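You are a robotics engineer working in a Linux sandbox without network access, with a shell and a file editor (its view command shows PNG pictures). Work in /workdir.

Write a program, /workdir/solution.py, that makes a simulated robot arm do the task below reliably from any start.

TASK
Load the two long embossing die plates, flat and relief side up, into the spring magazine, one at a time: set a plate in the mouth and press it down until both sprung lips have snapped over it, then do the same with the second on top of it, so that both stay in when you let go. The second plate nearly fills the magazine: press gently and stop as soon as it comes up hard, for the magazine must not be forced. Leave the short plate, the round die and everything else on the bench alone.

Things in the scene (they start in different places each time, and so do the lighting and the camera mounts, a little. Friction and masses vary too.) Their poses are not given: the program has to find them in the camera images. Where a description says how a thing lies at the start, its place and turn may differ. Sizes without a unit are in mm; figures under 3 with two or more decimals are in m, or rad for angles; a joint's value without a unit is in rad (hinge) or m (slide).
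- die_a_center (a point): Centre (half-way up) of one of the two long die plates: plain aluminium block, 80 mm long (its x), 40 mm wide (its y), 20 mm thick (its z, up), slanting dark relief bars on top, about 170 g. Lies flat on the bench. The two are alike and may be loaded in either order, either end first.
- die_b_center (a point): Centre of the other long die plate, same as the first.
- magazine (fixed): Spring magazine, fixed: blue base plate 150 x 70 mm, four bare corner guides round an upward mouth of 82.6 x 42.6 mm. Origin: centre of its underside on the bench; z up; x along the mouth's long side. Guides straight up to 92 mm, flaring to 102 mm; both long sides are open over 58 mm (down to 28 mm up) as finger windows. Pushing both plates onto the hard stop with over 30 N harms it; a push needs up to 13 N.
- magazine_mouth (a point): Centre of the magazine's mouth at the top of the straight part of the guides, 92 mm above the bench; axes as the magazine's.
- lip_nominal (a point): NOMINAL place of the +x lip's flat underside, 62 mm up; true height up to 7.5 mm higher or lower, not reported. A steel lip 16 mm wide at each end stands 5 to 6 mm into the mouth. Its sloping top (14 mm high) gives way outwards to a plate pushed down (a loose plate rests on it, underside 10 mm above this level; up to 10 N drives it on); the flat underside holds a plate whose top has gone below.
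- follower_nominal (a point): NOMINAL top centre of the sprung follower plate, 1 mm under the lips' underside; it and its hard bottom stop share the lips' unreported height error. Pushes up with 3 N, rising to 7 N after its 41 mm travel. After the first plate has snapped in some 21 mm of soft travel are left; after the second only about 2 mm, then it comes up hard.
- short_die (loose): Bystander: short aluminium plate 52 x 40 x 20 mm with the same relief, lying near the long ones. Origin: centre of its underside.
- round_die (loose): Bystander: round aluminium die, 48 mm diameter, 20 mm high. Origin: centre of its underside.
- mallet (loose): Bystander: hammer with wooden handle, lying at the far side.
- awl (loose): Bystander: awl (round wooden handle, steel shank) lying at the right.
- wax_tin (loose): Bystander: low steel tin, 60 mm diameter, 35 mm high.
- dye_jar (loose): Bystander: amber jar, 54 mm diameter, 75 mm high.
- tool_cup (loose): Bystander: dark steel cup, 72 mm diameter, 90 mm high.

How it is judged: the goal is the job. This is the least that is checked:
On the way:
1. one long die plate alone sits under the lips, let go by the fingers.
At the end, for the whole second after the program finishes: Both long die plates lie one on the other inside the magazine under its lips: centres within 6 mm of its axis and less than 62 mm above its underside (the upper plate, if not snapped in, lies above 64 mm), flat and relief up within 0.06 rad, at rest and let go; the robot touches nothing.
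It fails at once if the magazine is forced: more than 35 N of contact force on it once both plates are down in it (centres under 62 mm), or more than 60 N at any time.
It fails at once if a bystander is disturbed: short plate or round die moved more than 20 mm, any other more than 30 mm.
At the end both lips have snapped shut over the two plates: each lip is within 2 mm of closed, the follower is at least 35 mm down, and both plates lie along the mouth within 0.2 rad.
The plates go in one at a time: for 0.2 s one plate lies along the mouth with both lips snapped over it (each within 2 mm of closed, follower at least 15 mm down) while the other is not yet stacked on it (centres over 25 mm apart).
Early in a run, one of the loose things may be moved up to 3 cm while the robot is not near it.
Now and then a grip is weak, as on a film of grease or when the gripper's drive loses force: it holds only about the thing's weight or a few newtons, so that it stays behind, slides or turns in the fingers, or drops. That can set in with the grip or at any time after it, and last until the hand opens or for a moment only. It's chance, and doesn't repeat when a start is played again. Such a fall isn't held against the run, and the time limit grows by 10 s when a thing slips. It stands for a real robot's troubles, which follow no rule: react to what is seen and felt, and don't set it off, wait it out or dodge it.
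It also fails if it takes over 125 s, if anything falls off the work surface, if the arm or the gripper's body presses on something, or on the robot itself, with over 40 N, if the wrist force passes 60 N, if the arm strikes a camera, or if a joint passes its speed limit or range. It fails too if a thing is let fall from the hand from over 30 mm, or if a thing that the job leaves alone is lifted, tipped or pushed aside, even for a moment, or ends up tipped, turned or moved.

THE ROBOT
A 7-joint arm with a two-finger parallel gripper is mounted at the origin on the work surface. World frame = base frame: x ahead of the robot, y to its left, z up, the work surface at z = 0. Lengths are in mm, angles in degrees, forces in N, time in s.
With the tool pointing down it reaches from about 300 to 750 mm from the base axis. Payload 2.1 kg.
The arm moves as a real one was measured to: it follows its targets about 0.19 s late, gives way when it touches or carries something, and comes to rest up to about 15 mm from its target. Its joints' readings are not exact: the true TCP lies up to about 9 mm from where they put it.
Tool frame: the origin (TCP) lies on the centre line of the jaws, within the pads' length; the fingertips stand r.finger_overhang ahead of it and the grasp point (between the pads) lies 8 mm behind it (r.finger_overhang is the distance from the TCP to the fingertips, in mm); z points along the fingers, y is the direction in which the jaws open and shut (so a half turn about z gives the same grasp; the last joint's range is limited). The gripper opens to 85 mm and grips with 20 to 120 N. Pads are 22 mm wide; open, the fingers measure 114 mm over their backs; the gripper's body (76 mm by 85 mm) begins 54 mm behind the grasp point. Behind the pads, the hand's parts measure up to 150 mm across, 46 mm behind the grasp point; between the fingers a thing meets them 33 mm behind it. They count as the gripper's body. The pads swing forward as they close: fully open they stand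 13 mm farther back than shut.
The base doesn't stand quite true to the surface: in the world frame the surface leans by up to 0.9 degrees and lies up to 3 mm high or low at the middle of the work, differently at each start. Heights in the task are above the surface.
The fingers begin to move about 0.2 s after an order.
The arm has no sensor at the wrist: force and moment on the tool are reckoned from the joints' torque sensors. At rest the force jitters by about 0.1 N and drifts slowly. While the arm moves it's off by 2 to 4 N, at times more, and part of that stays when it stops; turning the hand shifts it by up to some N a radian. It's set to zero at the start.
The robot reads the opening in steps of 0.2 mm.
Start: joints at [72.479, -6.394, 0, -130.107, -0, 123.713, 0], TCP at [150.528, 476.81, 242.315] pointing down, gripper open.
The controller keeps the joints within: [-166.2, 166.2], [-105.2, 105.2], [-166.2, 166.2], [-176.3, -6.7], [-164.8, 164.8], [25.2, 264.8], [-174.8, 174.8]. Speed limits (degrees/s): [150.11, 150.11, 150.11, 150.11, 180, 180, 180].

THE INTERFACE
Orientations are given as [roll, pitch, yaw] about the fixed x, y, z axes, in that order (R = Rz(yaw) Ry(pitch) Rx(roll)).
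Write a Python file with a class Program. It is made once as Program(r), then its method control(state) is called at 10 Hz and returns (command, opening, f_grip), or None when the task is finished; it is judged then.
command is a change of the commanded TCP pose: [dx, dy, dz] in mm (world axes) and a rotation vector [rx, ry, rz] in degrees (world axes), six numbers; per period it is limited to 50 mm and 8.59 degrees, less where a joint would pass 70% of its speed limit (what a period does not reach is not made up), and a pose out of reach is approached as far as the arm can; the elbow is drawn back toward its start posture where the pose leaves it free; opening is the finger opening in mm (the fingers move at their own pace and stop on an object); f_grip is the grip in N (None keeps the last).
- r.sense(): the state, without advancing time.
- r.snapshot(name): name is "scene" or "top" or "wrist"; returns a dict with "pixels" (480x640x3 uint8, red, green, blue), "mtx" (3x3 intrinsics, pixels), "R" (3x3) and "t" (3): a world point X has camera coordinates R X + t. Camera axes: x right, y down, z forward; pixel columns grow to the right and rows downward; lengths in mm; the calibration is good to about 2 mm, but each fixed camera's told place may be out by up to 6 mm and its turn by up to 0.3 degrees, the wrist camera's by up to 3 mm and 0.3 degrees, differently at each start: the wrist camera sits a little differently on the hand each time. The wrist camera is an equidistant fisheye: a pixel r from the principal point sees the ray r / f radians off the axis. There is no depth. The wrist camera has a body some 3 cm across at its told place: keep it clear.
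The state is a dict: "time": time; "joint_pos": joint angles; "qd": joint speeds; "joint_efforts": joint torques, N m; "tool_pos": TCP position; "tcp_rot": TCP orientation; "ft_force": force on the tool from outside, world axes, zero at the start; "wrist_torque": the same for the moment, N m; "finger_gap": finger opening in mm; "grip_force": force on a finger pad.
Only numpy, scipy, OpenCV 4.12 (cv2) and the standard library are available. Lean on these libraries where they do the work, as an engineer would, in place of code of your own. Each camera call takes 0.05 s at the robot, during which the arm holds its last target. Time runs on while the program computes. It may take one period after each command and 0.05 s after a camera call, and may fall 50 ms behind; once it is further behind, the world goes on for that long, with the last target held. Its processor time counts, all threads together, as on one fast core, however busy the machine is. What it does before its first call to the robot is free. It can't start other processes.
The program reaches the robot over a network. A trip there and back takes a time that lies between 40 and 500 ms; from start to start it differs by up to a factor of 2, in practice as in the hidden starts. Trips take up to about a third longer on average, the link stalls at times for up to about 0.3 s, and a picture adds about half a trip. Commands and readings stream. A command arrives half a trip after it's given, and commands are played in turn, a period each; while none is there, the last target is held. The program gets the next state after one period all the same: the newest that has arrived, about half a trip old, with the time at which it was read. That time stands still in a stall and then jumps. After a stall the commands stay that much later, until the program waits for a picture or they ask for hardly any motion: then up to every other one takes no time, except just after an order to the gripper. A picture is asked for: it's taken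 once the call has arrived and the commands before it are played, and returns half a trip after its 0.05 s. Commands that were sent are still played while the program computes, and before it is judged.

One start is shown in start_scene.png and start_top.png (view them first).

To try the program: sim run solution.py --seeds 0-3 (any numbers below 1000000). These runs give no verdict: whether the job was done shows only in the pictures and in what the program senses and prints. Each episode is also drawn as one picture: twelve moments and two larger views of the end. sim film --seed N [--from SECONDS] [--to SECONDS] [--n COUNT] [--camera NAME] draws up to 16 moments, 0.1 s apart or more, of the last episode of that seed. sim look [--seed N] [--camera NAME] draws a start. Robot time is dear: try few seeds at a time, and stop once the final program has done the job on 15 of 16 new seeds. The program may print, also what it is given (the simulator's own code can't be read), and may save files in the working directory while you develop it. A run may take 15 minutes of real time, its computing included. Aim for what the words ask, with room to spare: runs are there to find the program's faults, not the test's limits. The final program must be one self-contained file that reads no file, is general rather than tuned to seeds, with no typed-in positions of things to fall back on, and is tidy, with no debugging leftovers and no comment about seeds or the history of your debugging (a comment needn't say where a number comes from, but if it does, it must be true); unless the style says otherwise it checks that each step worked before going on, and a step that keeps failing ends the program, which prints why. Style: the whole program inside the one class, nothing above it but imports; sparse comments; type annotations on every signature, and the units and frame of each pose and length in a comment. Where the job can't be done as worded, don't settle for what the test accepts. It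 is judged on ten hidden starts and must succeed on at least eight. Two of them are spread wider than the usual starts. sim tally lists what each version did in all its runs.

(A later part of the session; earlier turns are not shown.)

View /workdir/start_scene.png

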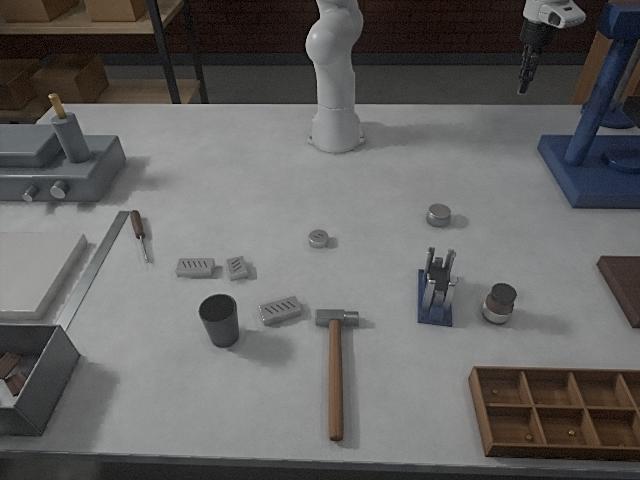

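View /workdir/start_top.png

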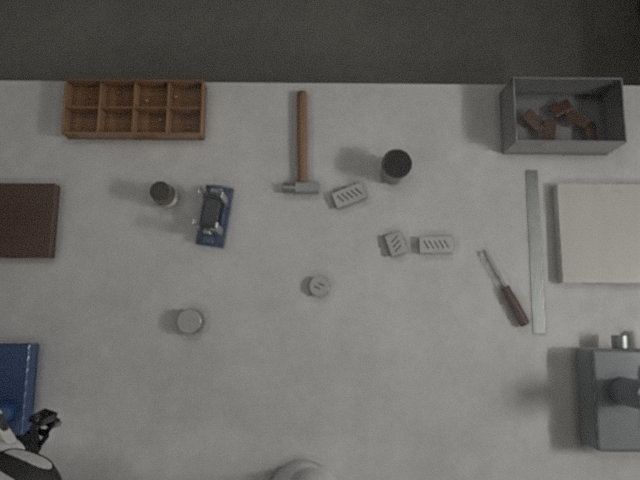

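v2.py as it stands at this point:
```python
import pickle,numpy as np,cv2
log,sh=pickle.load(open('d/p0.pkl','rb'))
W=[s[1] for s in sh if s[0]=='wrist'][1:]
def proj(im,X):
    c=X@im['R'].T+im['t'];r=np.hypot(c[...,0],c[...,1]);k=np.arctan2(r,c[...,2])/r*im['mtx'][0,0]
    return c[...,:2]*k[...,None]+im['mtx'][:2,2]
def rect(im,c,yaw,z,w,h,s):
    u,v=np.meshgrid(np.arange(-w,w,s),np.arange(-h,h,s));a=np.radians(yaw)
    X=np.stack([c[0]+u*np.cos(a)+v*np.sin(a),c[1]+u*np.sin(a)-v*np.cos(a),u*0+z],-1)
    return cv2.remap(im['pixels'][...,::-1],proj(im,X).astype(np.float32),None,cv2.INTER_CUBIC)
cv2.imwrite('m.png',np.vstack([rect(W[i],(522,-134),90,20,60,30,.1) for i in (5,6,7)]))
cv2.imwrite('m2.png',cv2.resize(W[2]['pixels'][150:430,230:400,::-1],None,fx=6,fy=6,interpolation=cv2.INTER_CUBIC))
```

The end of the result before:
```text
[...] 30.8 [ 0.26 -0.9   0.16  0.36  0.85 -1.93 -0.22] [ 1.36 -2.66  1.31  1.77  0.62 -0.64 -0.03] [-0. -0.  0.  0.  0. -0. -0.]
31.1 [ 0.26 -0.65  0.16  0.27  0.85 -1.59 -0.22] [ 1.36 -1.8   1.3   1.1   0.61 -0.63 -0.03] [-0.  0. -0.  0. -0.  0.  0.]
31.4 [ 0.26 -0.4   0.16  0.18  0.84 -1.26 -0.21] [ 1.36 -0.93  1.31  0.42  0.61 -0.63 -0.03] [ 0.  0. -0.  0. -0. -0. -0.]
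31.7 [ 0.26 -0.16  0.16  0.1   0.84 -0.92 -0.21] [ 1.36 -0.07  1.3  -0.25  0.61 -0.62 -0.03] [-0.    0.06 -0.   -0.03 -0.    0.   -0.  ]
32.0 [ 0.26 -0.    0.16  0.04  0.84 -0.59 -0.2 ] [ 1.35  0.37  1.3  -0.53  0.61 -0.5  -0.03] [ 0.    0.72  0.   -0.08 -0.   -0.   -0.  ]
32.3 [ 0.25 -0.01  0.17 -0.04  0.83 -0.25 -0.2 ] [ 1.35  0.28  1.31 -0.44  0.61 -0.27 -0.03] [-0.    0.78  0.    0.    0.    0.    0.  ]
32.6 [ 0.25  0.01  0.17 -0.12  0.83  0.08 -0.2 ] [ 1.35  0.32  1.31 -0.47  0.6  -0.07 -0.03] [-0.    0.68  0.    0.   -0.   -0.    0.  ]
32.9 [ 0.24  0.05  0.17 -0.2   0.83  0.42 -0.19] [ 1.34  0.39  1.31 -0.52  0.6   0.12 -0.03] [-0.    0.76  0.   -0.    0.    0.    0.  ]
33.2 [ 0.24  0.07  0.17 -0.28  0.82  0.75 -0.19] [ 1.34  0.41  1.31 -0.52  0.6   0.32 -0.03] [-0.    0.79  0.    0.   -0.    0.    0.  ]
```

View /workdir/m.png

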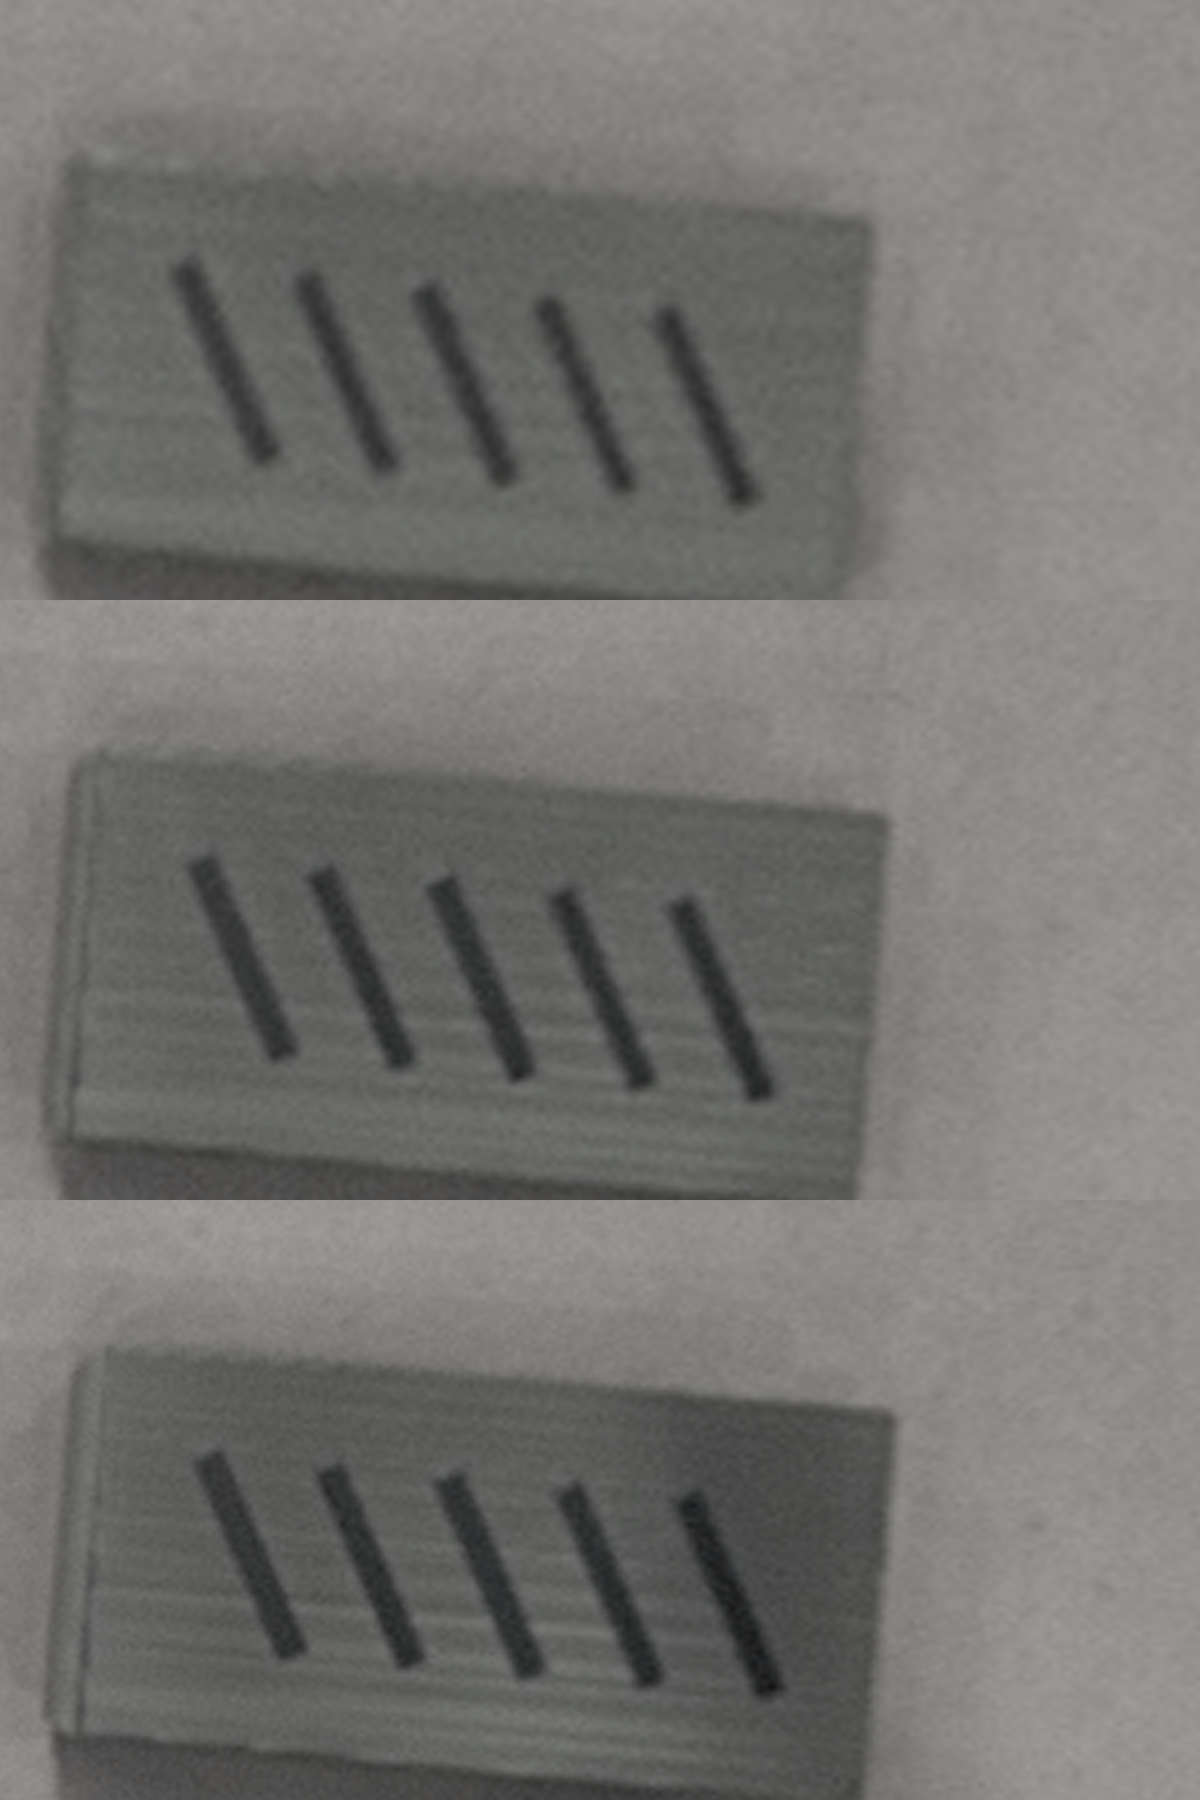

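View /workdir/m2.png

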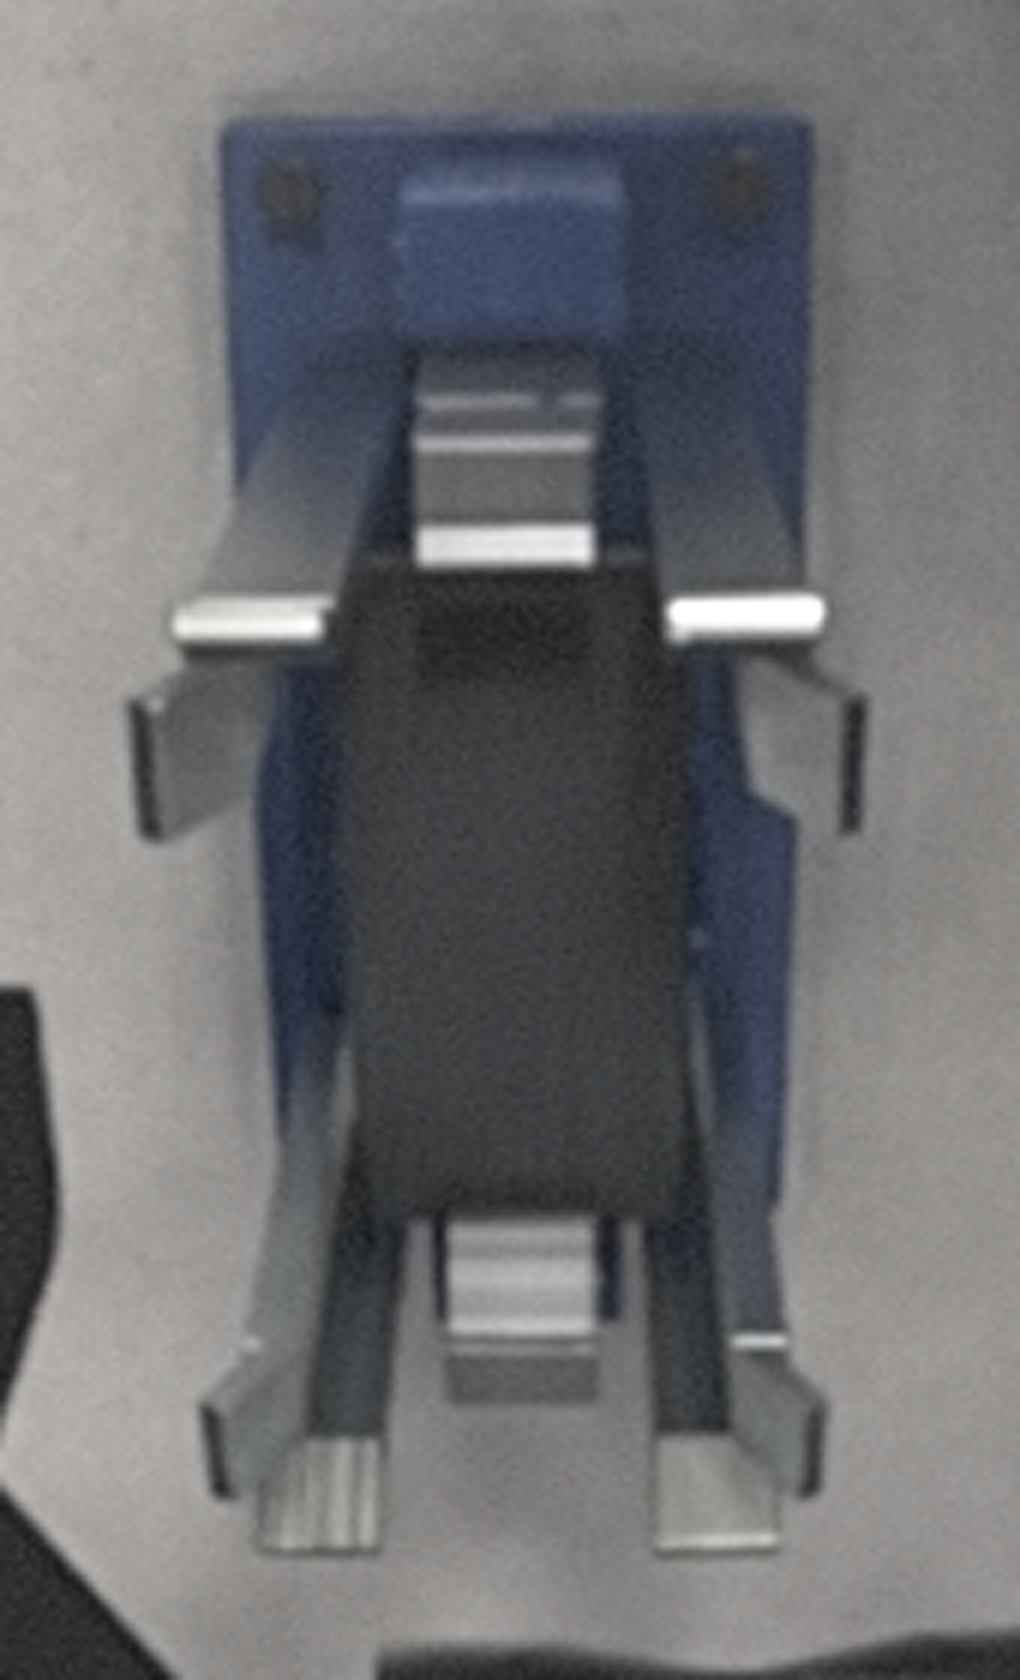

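```bash
cd /workdir; cat > v3.py <<'E'
exec(open('v2.py').read().split('cv2.imwrite')[0])
def grid(I,w,h,s):
    I=cv2.convertScaleAbs(I,alpha=1.5)
    for x in range(-w,w,10): cv2.line(I,(int((x+w)/s),0),(int((x+w)/s),12),(0,0,255)); cv2.putText(I,str(x),(int((x+w)/s),22),0,.35,(0,0,255))
    return I
c=(472,87)
cv2.imwrite('m.png',np.vstack([np.hstack([grid(rect(W[i],c,31.1,z,100,50,.2),100,50,.2) for z in (8,102)]) for i in (0,1,2)]))
E
python3 v3.py
```

View /workdir/m.png

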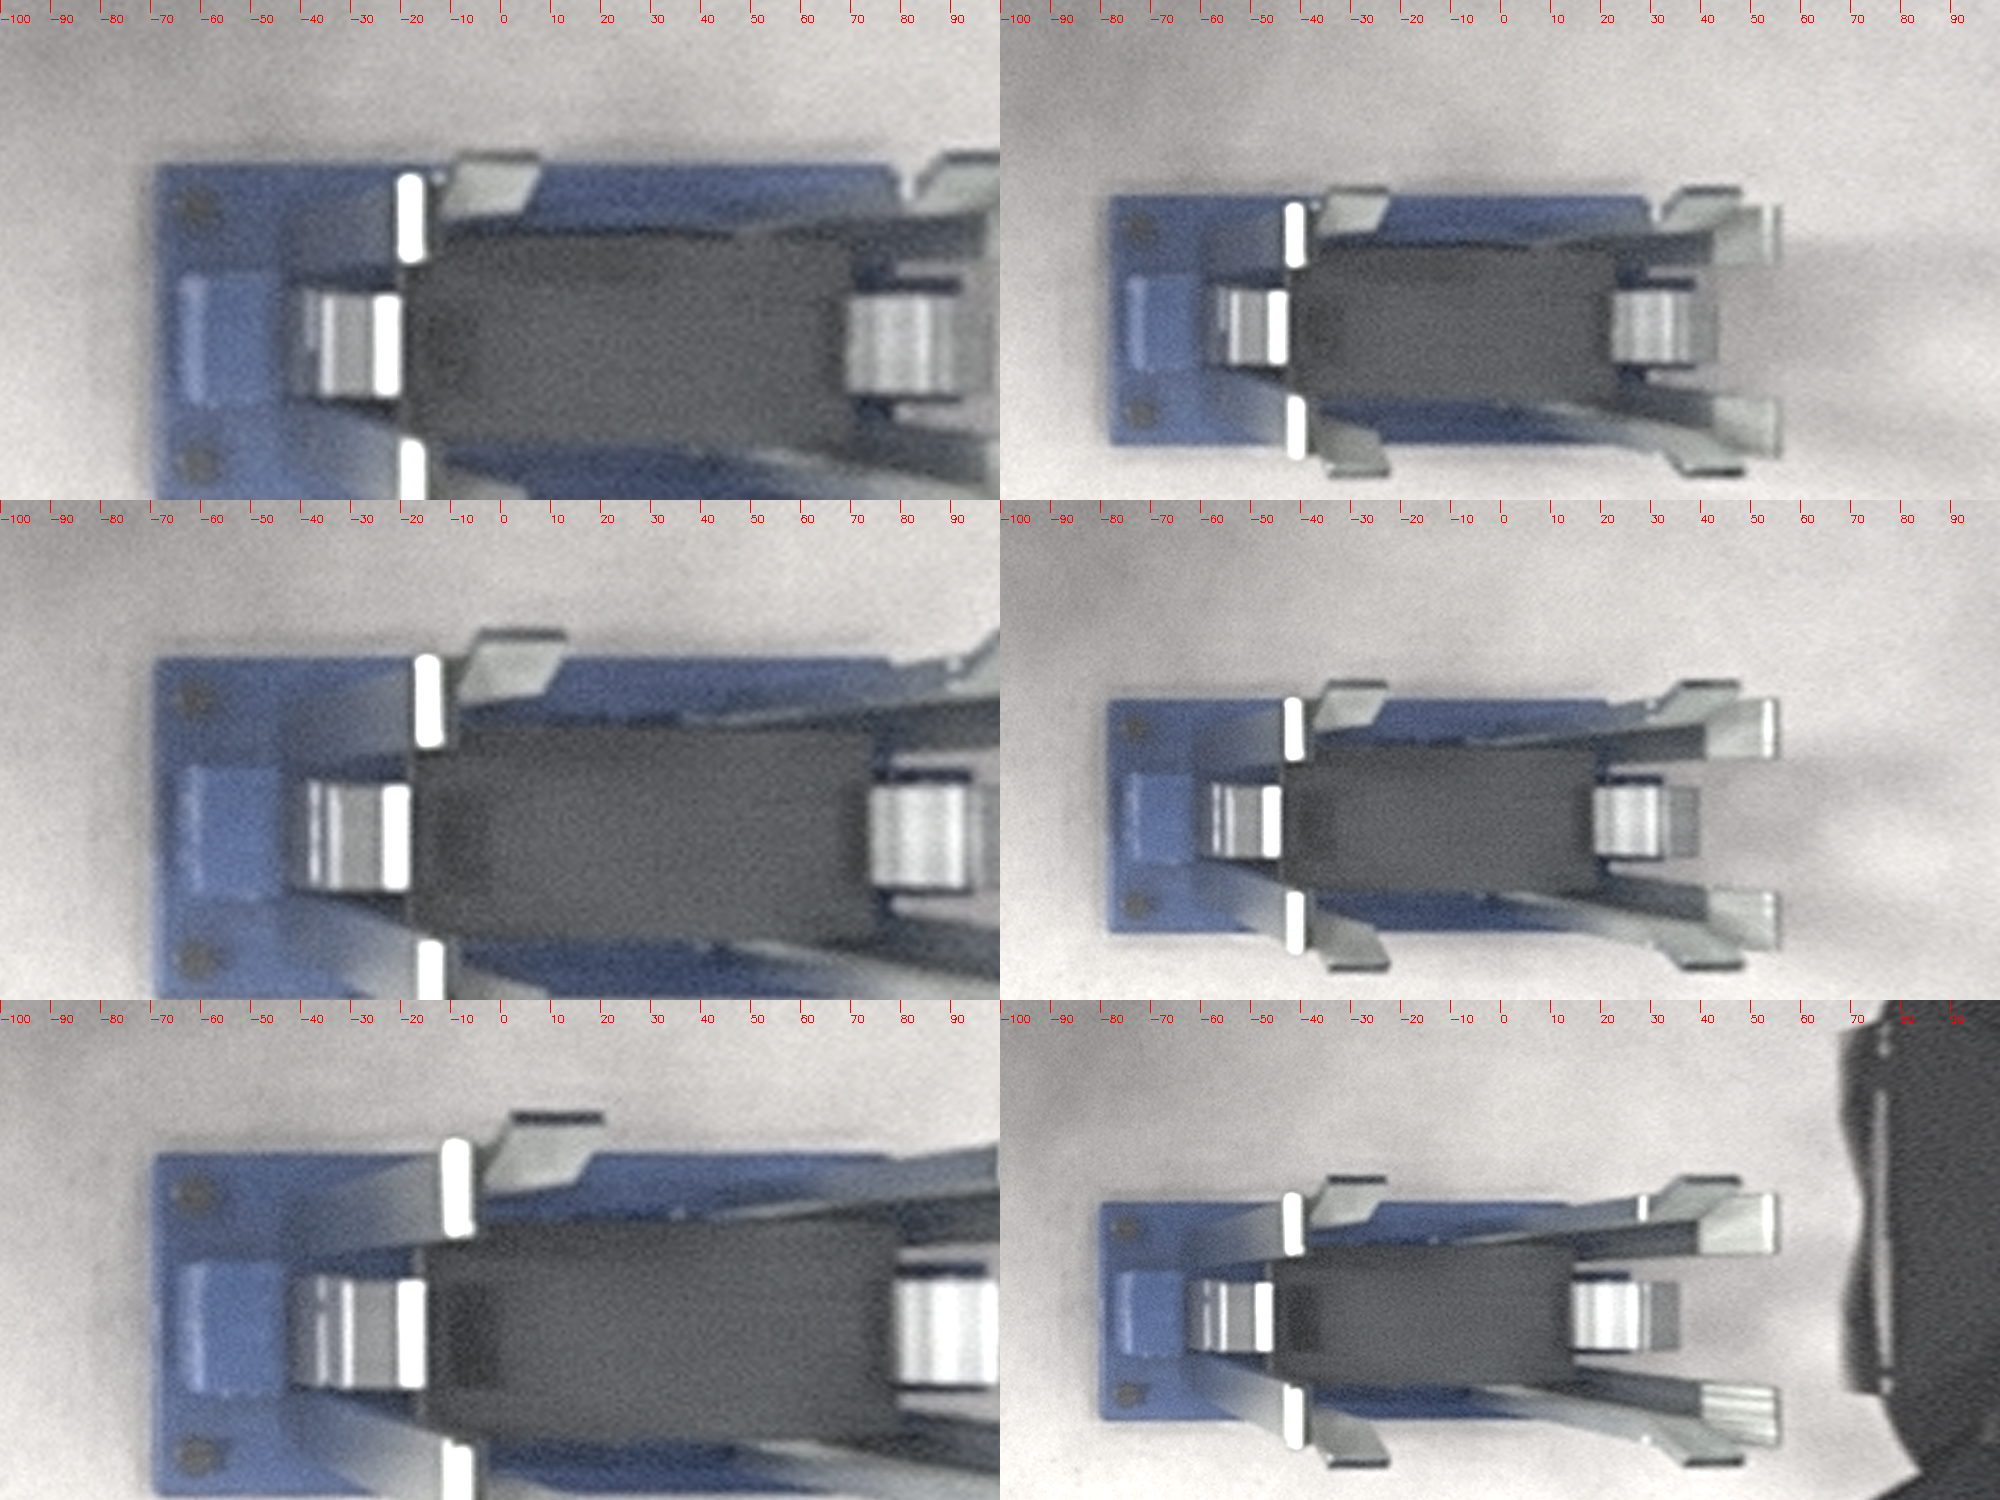

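```bash
cd /workdir; cat > solution.py <<'E'
from collections import deque
from typing import Any, Callable, Generator, Optional, Sequence

import cv2
import numpy as np
from scipy.optimize import least_squares
from scipy.spatial.transform import Rotation
from scipy.special import expit


class Program:
    """Loads two long die plates into the spring magazine.

    Lengths are in mm, angles in degrees, forces in N, times in s. A pose is a 4x4 matrix in the
    world frame unless noted. A plate's frame sits at the centre of its top face, the magazine's
    at the centre of its underside; both have x along the long side and z up.
    """

    Command = tuple[np.ndarray, float, float]
    Steps = Generator[Command, None, Any]
    Pattern = Callable[[np.ndarray, np.ndarray, float], tuple[np.ndarray, np.ndarray]]

    # Plate frame, mm and degrees.
    THICKNESS, WIDTH = 20.0, 40.0
    BAR_PITCH, BAR_LENGTH, BAR_WIDTH, BAR_SLANT = 12.0, 22.0, 2.7, 26.6
    # Heights in the magazine frame, mm.
    BASE_TOP, MOUTH, GUIDE_TOP = 4.0, 92.0, 102.0

    # ---- geometry

    @staticmethod
    def pose(position: Sequence[float], yaw: float = 0.0, roll: float = 0.0) -> np.ndarray:
        pose = np.eye(4)
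        pose[:3, :3] = Rotation.from_euler("xz", [roll, yaw], degrees=True).as_matrix()
        pose[:3, 3] = position
        return pose

    @staticmethod
    def yaw(pose: np.ndarray) -> float:
        return float(np.degrees(np.arctan2(pose[1, 0], pose[0, 0])))

    @staticmethod
    def tilt(pose: np.ndarray) -> float:
        return float(np.degrees(np.arccos(min(abs(pose[2, 2]), 1.0))))

    @staticmethod
    def moved(pose: np.ndarray, step: np.ndarray) -> np.ndarray:
        """Applies a step: shift (mm) and rotation vector (degrees), world axes."""
        out = pose.copy()
        out[:3, 3] += step[:3]
        out[:3, :3] = Rotation.from_rotvec(step[3:], degrees=True).as_matrix() @ pose[:3, :3]
        return out

    @staticmethod
    def step_between(start: np.ndarray, end: np.ndarray) -> np.ndarray:
        turn = Rotation.from_matrix(end[:3, :3] @ start[:3, :3].T).as_rotvec(degrees=True)
        return np.r_[end[:3, 3] - start[:3, 3], turn]

    # ---- vision: each pattern maps plane coordinates (mm) to an expected value and a mask

    def relief(self, x: np.ndarray, y: np.ndarray, blur: float) -> tuple[np.ndarray, np.ndarray]:
        sin, cos = np.sin(np.radians(self.BAR_SLANT)), np.cos(np.radians(self.BAR_SLANT))
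        bar = np.clip(np.round((x + y * sin / cos) / self.BAR_PITCH), -2, 2)
        dx = x - bar * self.BAR_PITCH
        value = (expit((self.BAR_WIDTH / 2 - abs(dx * cos + y * sin)) / blur)
                 * expit((self.BAR_LENGTH / 2 - abs(dx * sin - y * cos)) / blur))
        return value, (abs(x) < 35) & (abs(y) < 14)

    @staticmethod
    def base_outline(x: np.ndarray, y: np.ndarray, blur: float) -> tuple[np.ndarray, np.ndarray]:
        inside = np.minimum(75 - abs(x), 35 - abs(y))
        return expit(inside / blur), abs(inside) < 7

    def base_near_end(self, x: np.ndarray, y: np.ndarray, blur: float) -> tuple[np.ndarray, np.ndarray]:
        value, mask = self.base_outline(x, y, blur)
        return value, mask & ((x < -35) | (abs(x - 35) < 15))

    @staticmethod
    def guide_tips(x: np.ndarray, y: np.ndarray, blur: float) -> tuple[np.ndarray, np.ndarray]:
        dx, dy = abs(abs(x) - 35.2), abs(abs(y) - 28.2)
        return expit((6.1 - dx) / blur) * expit((0.9 - dy) / blur), (dx < 10) & (dy < 3)

    @staticmethod
    def prepare(view: dict, name: str) -> dict:
        """Adds the channels "dark" (thin dark lines) and "blue", both independent of brightness."""
        rgb = view["pixels"].astype(np.float32)
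        grey = cv2.GaussianBlur(rgb.mean(axis=2), (0, 0), 0.8 if name == "wrist" else 0.5)
        size = 13 if name == "wrist" else 5
        kernel = cv2.getStructuringElement(cv2.MORPH_ELLIPSE, (size, size))
        ground = cv2.morphologyEx(grey, cv2.MORPH_CLOSE, kernel)
        rgb = cv2.GaussianBlur(rgb, (0, 0), 0.8)
        blue = (rgb[..., 2] - rgb[..., 0]) / (rgb[..., 2] + rgb[..., 0] + 10)
        return {**view, "fisheye": name == "wrist", "dark": (ground - grey) / (ground + 10),
                "blue": np.clip(blue - np.median(blue), 0, 0.3)}

    @staticmethod
    def sample(view: dict, channel: str, plane: np.ndarray, x: np.ndarray, y: np.ndarray) -> np.ndarray:
        """Reads a channel at the points (x, y), in mm, of the xy plane of the pose `plane`."""
        axes = view["R"] @ plane[:3] + np.outer(view["t"], [0, 0, 0, 1])
        cx, cy, cz = (row[0] * x + row[1] * y + row[3] for row in axes)
        radius = np.hypot(cx, cy) + 1e-9
        scale = np.arctan2(radius, cz) / radius if view["fisheye"] else 1 / cz
        mtx = view["mtx"]
        rows, columns = mtx[1, 1] * cy * scale + mtx[1, 2], mtx[0, 0] * cx * scale + mtx[0, 2]
        return map_coordinates(view[channel], [rows, columns], order=1)

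    def search(self, view: dict, channel: str, pattern: Pattern, plane: np.ndarray,
               reach: tuple[float, float], yaws: Sequence[float], cell: float,
               count: int = 1) -> list[tuple[float, np.ndarray]]:
        """Best (correlation, pose) matches in `plane`, within `reach` mm of its origin."""
        ticks = np.arange(-(n := int(90 / cell)), n + 1) * cell
        x, y = np.meshgrid(ticks, ticks)
        n = int(np.hypot(x, y)[pattern(x, y, cell)[1]].max() / cell) + 1
        x, y = np.meshgrid(*[np.arange(-n, n + 1) * cell] * 2)
        nx, ny = int(reach[0] / cell), int(reach[1] / cell)
        grid = np.meshgrid(np.arange(-nx - n, nx + n + 1) * cell, np.arange(-ny - n, ny + n + 1) * cell)
        image = self.sample(view, channel, plane, *grid)
        scores = []
        for angle in np.radians(yaws):
            sin, cos = np.sin(angle), np.cos(angle)
            value, mask = pattern(x * cos + y * sin, y * cos - x * sin, cell / 2)
            value = (value - value[mask].mean()) / value[mask].std()
            weight = (mask / mask.sum()).astype(np.float32)
            mean, square, product = (cv2.matchTemplate(a, b.astype(np.float32), cv2.TM_CCORR) for a, b in
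                                     ((image, weight), (image ** 2, weight), (image, weight * value)))
            scores.append(product / np.sqrt(np.maximum(square - mean ** 2, 0) + 0.02 ** 2))
        best, turn = np.max(scores, axis=0), np.argmax(scores, axis=0)
        found = []
        for _ in range(count):
            _, score, _, (column, row) = cv2.minMaxLoc(best)
            place = [(column - nx) * cell, (row - ny) * cell, 0]
            found.append((score, plane @ self.pose(place, yaws[turn[row, column]])))
            cv2.circle(best, (column, row), int(38 / cell), -1, -1)
        return found

    def refine(self, view: dict, channel: str, pattern: Pattern, start: np.ndarray,
               slack: Sequence[float]) -> tuple[float, np.ndarray]:
        """Fits the pose to the picture; `slack` is the expected size of each part of the step."""
        x, y = np.meshgrid(np.arange(-85, 85.1, 0.7), np.arange(-45.5, 45.6, 0.7))
        mask = pattern(x, y, 1.0)[1]
        x, y, slack = x[mask], y[mask], np.array(slack)

        def unit(values: np.ndarray) -> np.ndarray:
            values = values - values.mean()
            return values / (np.linalg.norm(values) + 1e-9)

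        def residual(step: np.ndarray, image: dict, expected: np.ndarray) -> np.ndarray:
            seen = self.sample(image, channel, self.moved(start, step), x, y)
            return np.r_[unit(seen) - expected, 0.02 * step / slack]

        step = np.zeros(6)
        for smoothing, blur in ((2.5, 0.8), (0.3, 0.35)):
            image = {**view, channel: cv2.GaussianBlur(view[channel].astype(float), (0, 0), smoothing)}
            fit = least_squares(residual, step, args=(image, unit(pattern(x, y, blur)[0])),
                                method="lm", ftol=1e-4, max_nfev=150)
            step = fit.x
        return float(1 - np.sum(fit.fun[:-6] ** 2) / 2), self.moved(start, step)
E
sed -i 's/^from scipy.optimize/from scipy.ndimage import map_coordinates\nfrom scipy.optimize/' solution.py
cat > v4.py <<'E'
import pickle,time,numpy as np,cv2
from solution import Program
from scipy.spatial.transform import Rotation as Ro
cv2.setNumThreads(1)
np.set_printoptions(precision=2,suppress=True,linewidth=200)
log,sh=pickle.load(open('d/p0.pkl','rb'))
P=Program.__new__(Program)
f=lambda r:f"{r[0]:.3f} {r[1][:3,3]} {Ro.from_matrix(r[1][:3,:3]).as_euler('xyz',degrees=True)}"
for k in (0,1):
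  t=time.time();v=P.prepare(sh[k][1],sh[k][0])
  for r in P.search(v,'dark',P.relief,P.pose([520,0,20]),(280,450),np.arange(-90,90,6),2,5):print(f(r))
  print(time.time()-t)
  for r in P.search(v,'blue',P.base_outline,P.pose([520,0,4]),(280,450),np.arange(-90,90,5),3,3):print(f(r))
  print(time.time()-t)
W=[P.prepare(s[1],'wrist') for s in sh if s[0]=='wrist'][1:]
for v in W[:4]:
  t=time.time()
  r=P.search(v,'blue',P.base_near_end,P.pose([470,80,4],31),(35,35),np.arange(-12,13,3),2)[0];print(f(r))
  r=P.refine(v,'blue',P.base_near_end,r[1],[9,9,9,.01,.01,9]);print(' ',f(r))
  r=P.refine(v,'dark',P.guide_tips,r[1]@P.pose([0,0,98]),[3,3,3,.01,.01,2]);print(' ',f(r),time.time()-t)
for L,Wd,S in ((22,2.7,26.6),(21.5,2.7,26.6),(22,2.4,26.6),(22,2.7,28.6),(22,2.7,25.8)):
 P.BAR_LENGTH,P.BAR_WIDTH,P.BAR_SLANT=L,Wd,S;print(L,Wd,S)
 for v,c in zip(W[5:]+W[5:7],[(522,-134)]*3+[(387,-174)]*3):
  t=time.time()
  r=P.search(v,'dark',P.relief,P.pose([*c,20]),(50,50),np.arange(0,180,6),1.5)[0]
  r2=P.refine(v,'dark',P.relief,r[1],[20,20,20,20,20,20]);print(f"{r[0]:.2f}",f(r2),time.time()-t)
E
python3 v4.py
```

```text
0.909 [ 522. -134.   20.] [ 0.  0. 84.]
0.893 [ 384. -174.   20.] [ 0.  0. 78.]
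0.529 [ 594. -300.   20.] [  0.   0. -36.]
0.436 [642. -84.  20.] [ 0.  0. 24.]
0.431 [512. 104.  20.] [  0.   0. -84.]
0.18180584907531738
0.771 [472.  90.   4.] [ 0.  0. 30.]
0.465 [439.  72.   4.] [ 0.  0. 30.]
0.451 [517. 117.   4.] [ 0.  0. 30.]
0.2427377700805664
0.875 [ 534. -140.   20.] [ 0.  0. 84.]
0.665 [ 392. -182.   20.] [ 0.  0. 78.]
0.605 [ 606. -308.   20.] [  0.   0. -36.]
0.438 [ 620. -104.   20.] [ 0.  0. 24.]
0.369 [ 530. -178.   20.] [  0.   0. -90.]
0.13809633255004883
0.699 [487.  84.   4.] [ 0.  0. 30.]
0.372 [ 709. -237.    4.] [ 0.  0. 15.]
0.355 [520. 105.   4.] [ 0.  0. 30.]
0.1990668773651123
0.940 [486.47  75.89   4.  ] [ 0.  0. 31.]
  0.956 [486.86  75.92   0.06] [ 0.    0.   31.18]
  0.767 [487.1   77.08 101.24] [-0.    0.   31.05] 0.0591740608215332
0.920 [485.44  77.61   4.  ] [ 0.  0. 31.]
  0.958 [485.91  76.82   0.96] [ 0.    0.   31.11]
  0.901 [485.74  77.71 102.07] [-0.    0.   31.15] 0.05245208740234375
0.938 [485.44  77.61   4.  ] [ 0.  0. 31.]
  0.959 [484.96  77.36   1.75] [-0.    0.   31.21]
  0.927 [485.17  78.37 102.38] [-0.    0.   31.26] 0.04952120780944824
0.865 [483.72  76.58   4.  ] [ 0.  0. 31.]
  0.887 [484.62  77.13   2.34] [ 0.    0.   31.08]
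  0.757 [484.88  78.06 102.72] [-0.    0.   31.06] 0.0478208065032959
22 2.7 26.6
0.93 0.981 [ 530.44 -147.07   18.14] [-7.02 -2.35 84.87] 0.04318499565124512
0.92 0.983 [ 529.91 -145.08   17.78] [-4.25 -2.04 85.19] 0.0287630558013916
0.88 0.977 [ 529.66 -144.34   18.53] [-2.42 -1.14 85.6 ] 0.0337824821472168
0.88 0.987 [ 382.07 -203.63   20.93] [-5.23 -1.27 75.41] 0.029494524002075195
0.91 0.969 [ 382.38 -207.37   22.66] [-1.82  3.95 76.58] 0.030205249786376953
0.90 0.988 [ 381.54 -206.06   21.86] [-1.06  2.36 76.68] 0.025974273681640625
21.5 2.7 26.6
0.93 0.983 [ 530.45 -147.59   20.52] [-7.14 -0.34 84.83] 0.027298450469970703
0.92 0.985 [ 529.93 -145.82   20.06] [-5.16 -0.39 85.07] 0.02820563316345215
0.88 0.978 [ 529.66 -145.06   20.28] [-3.33  0.12 85.5 ] 0.033965349197387695
0.88 0.988 [ 382.06 -204.02   22.58] [-5.6   0.28 75.37] 0.02850818634033203
0.90 0.968 [ 382.35 -207.34   22.56] [ 0.51  4.9  77.06] 0.029332399368286133
0.90 0.988 [ 381.45 -206.03   21.7 ] [ 0.62  2.89 77.1 ] 0.026139259338378906
22 2.4 26.6
0.93 0.971 [ 530.44 -147.07   18.12] [-6.44 -2.39 84.91] 0.043385982513427734
0.92 0.975 [ 529.92 -145.05   17.71] [-3.59 -2.02 85.27] 0.02973198890686035
0.89 0.970 [ 529.67 -144.34   18.55] [-2.14 -1.18 85.61] 0.03283834457397461
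0.88 0.980 [ 382.07 -203.62   20.91] [-4.81 -1.38 75.42] 0.030275821685791016
0.91 0.959 [ 382.42 -207.37   22.75] [-1.96  3.73 76.47] 0.030608177185058594
0.90 0.985 [ 381.63 -206.07   21.97] [-1.13  2.22 76.58] 0.026114225387573242
22 2.7 28.6
0.95 0.984 [ 530.54 -147.13   18.59] [ 5.9  -1.89 84.93] 0.029140949249267578
0.94 0.985 [ 529.97 -145.31   18.52] [ 2.49 -1.44 85.15] 0.027873516082763672
0.90 0.978 [ 529.71 -144.67   19.38] [ 2.38 -0.61 85.48] 0.033989906311035156
0.87 0.989 [ 382.15 -203.65   21.08] [ 3.02 -1.34 75.3 ] 0.02800893783569336
0.89 0.970 [ 383.06 -207.45   23.97] [-0.23  0.73 74.79] 0.030526399612426758
0.88 0.990 [ 382.41 -206.16   23.01] [-0.09  0.02 74.82] 0.026590585708618164
22 2.7 25.8
0.92 0.980 [ 530.42 -147.17   18.52] [-10.75  -2.1   84.82] 0.03098917007446289
0.91 0.982 [ 529.89 -145.04   17.62] [-6.7  -2.12 85.23] 0.029881954193115234
0.88 0.976 [ 529.64 -144.28   18.38] [-4.38 -1.26 85.62] 0.0370330810546875
0.88 0.986 [ 382.04 -203.69   21.16] [-8.19 -1.02 75.41] 0.029564857482910156
0.91 0.968 [ 382.26 -207.34   22.42] [-2.49  5.17 77.26] 0.03127765655517578
0.90 0.987 [ 381.33 -206.02   21.57] [-1.47  3.28 77.41] 0.027094602584838867
```

```bash
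cd /workdir; cat > v5.py <<'E'
exec(open('v4.py').read().split('for k in')[0])
from scipy.optimize import minimize
W=[P.prepare(s[1],'wrist') for s in sh if s[0]=='wrist'][1:]
V=list(zip(W[5:]+W[5:7],[(522,-134)]*3+[(387,-174)]*3))
S=[P.refine(v,'dark',P.relief,P.search(v,'dark',P.relief,P.pose([*c,20]),(50,50),np.arange(0,180,6),1.5)[0][1],[20,20,20,.01,.01,20])[1] for v,c in V]
def cost(p,sl=.01,pr=False):
    P.BAR_LENGTH,P.BAR_WIDTH,P.BAR_SLANT=p
    R=[P.refine(v,'dark',P.relief,s,[20,20,20,sl,sl,20]) for (v,c),s in zip(V,S)]
    if pr:
        for r in R:print(f(r))
    return -np.mean([r[0] for r in R])
o=minimize(cost,[21.7,2.8,28],method='Nelder-Mead',options=dict(maxfev=80));print(o.x);cost(o.x,.01,True);cost(o.x,20,True)
E
python3 v5.py
```

```text
[21.64  2.88 28.51]
0.988 [ 530.5  -147.68   21.04] [-0.  -0.  84.7]
0.987 [ 529.97 -145.93   20.41] [-0.   -0.   85.02]
0.979 [ 529.69 -145.11   20.44] [-0.   -0.   85.22]
0.990 [ 382.11 -204.01   22.56] [-0.   -0.   75.17]
0.972 [ 383.09 -207.46   24.03] [ 0.    0.   74.61]
0.987 [ 382.44 -206.16   23.05] [ 0.    0.   74.84]
0.988 [ 530.52 -147.48   20.13] [ 1.95 -0.64 84.81]
0.987 [ 529.97 -145.82   20.06] [ 0.63 -0.26 85.07]
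0.979 [ 529.71 -145.2    20.68] [ 0.92  0.37 85.42]
0.990 [ 382.12 -203.92   22.17] [ 0.7  -0.4  75.19]
0.973 [ 382.83 -207.42   23.51] [ 1.73  1.58 75.23]
0.988 [ 382.16 -206.13   22.66] [ 1.2   0.58 75.25]
```

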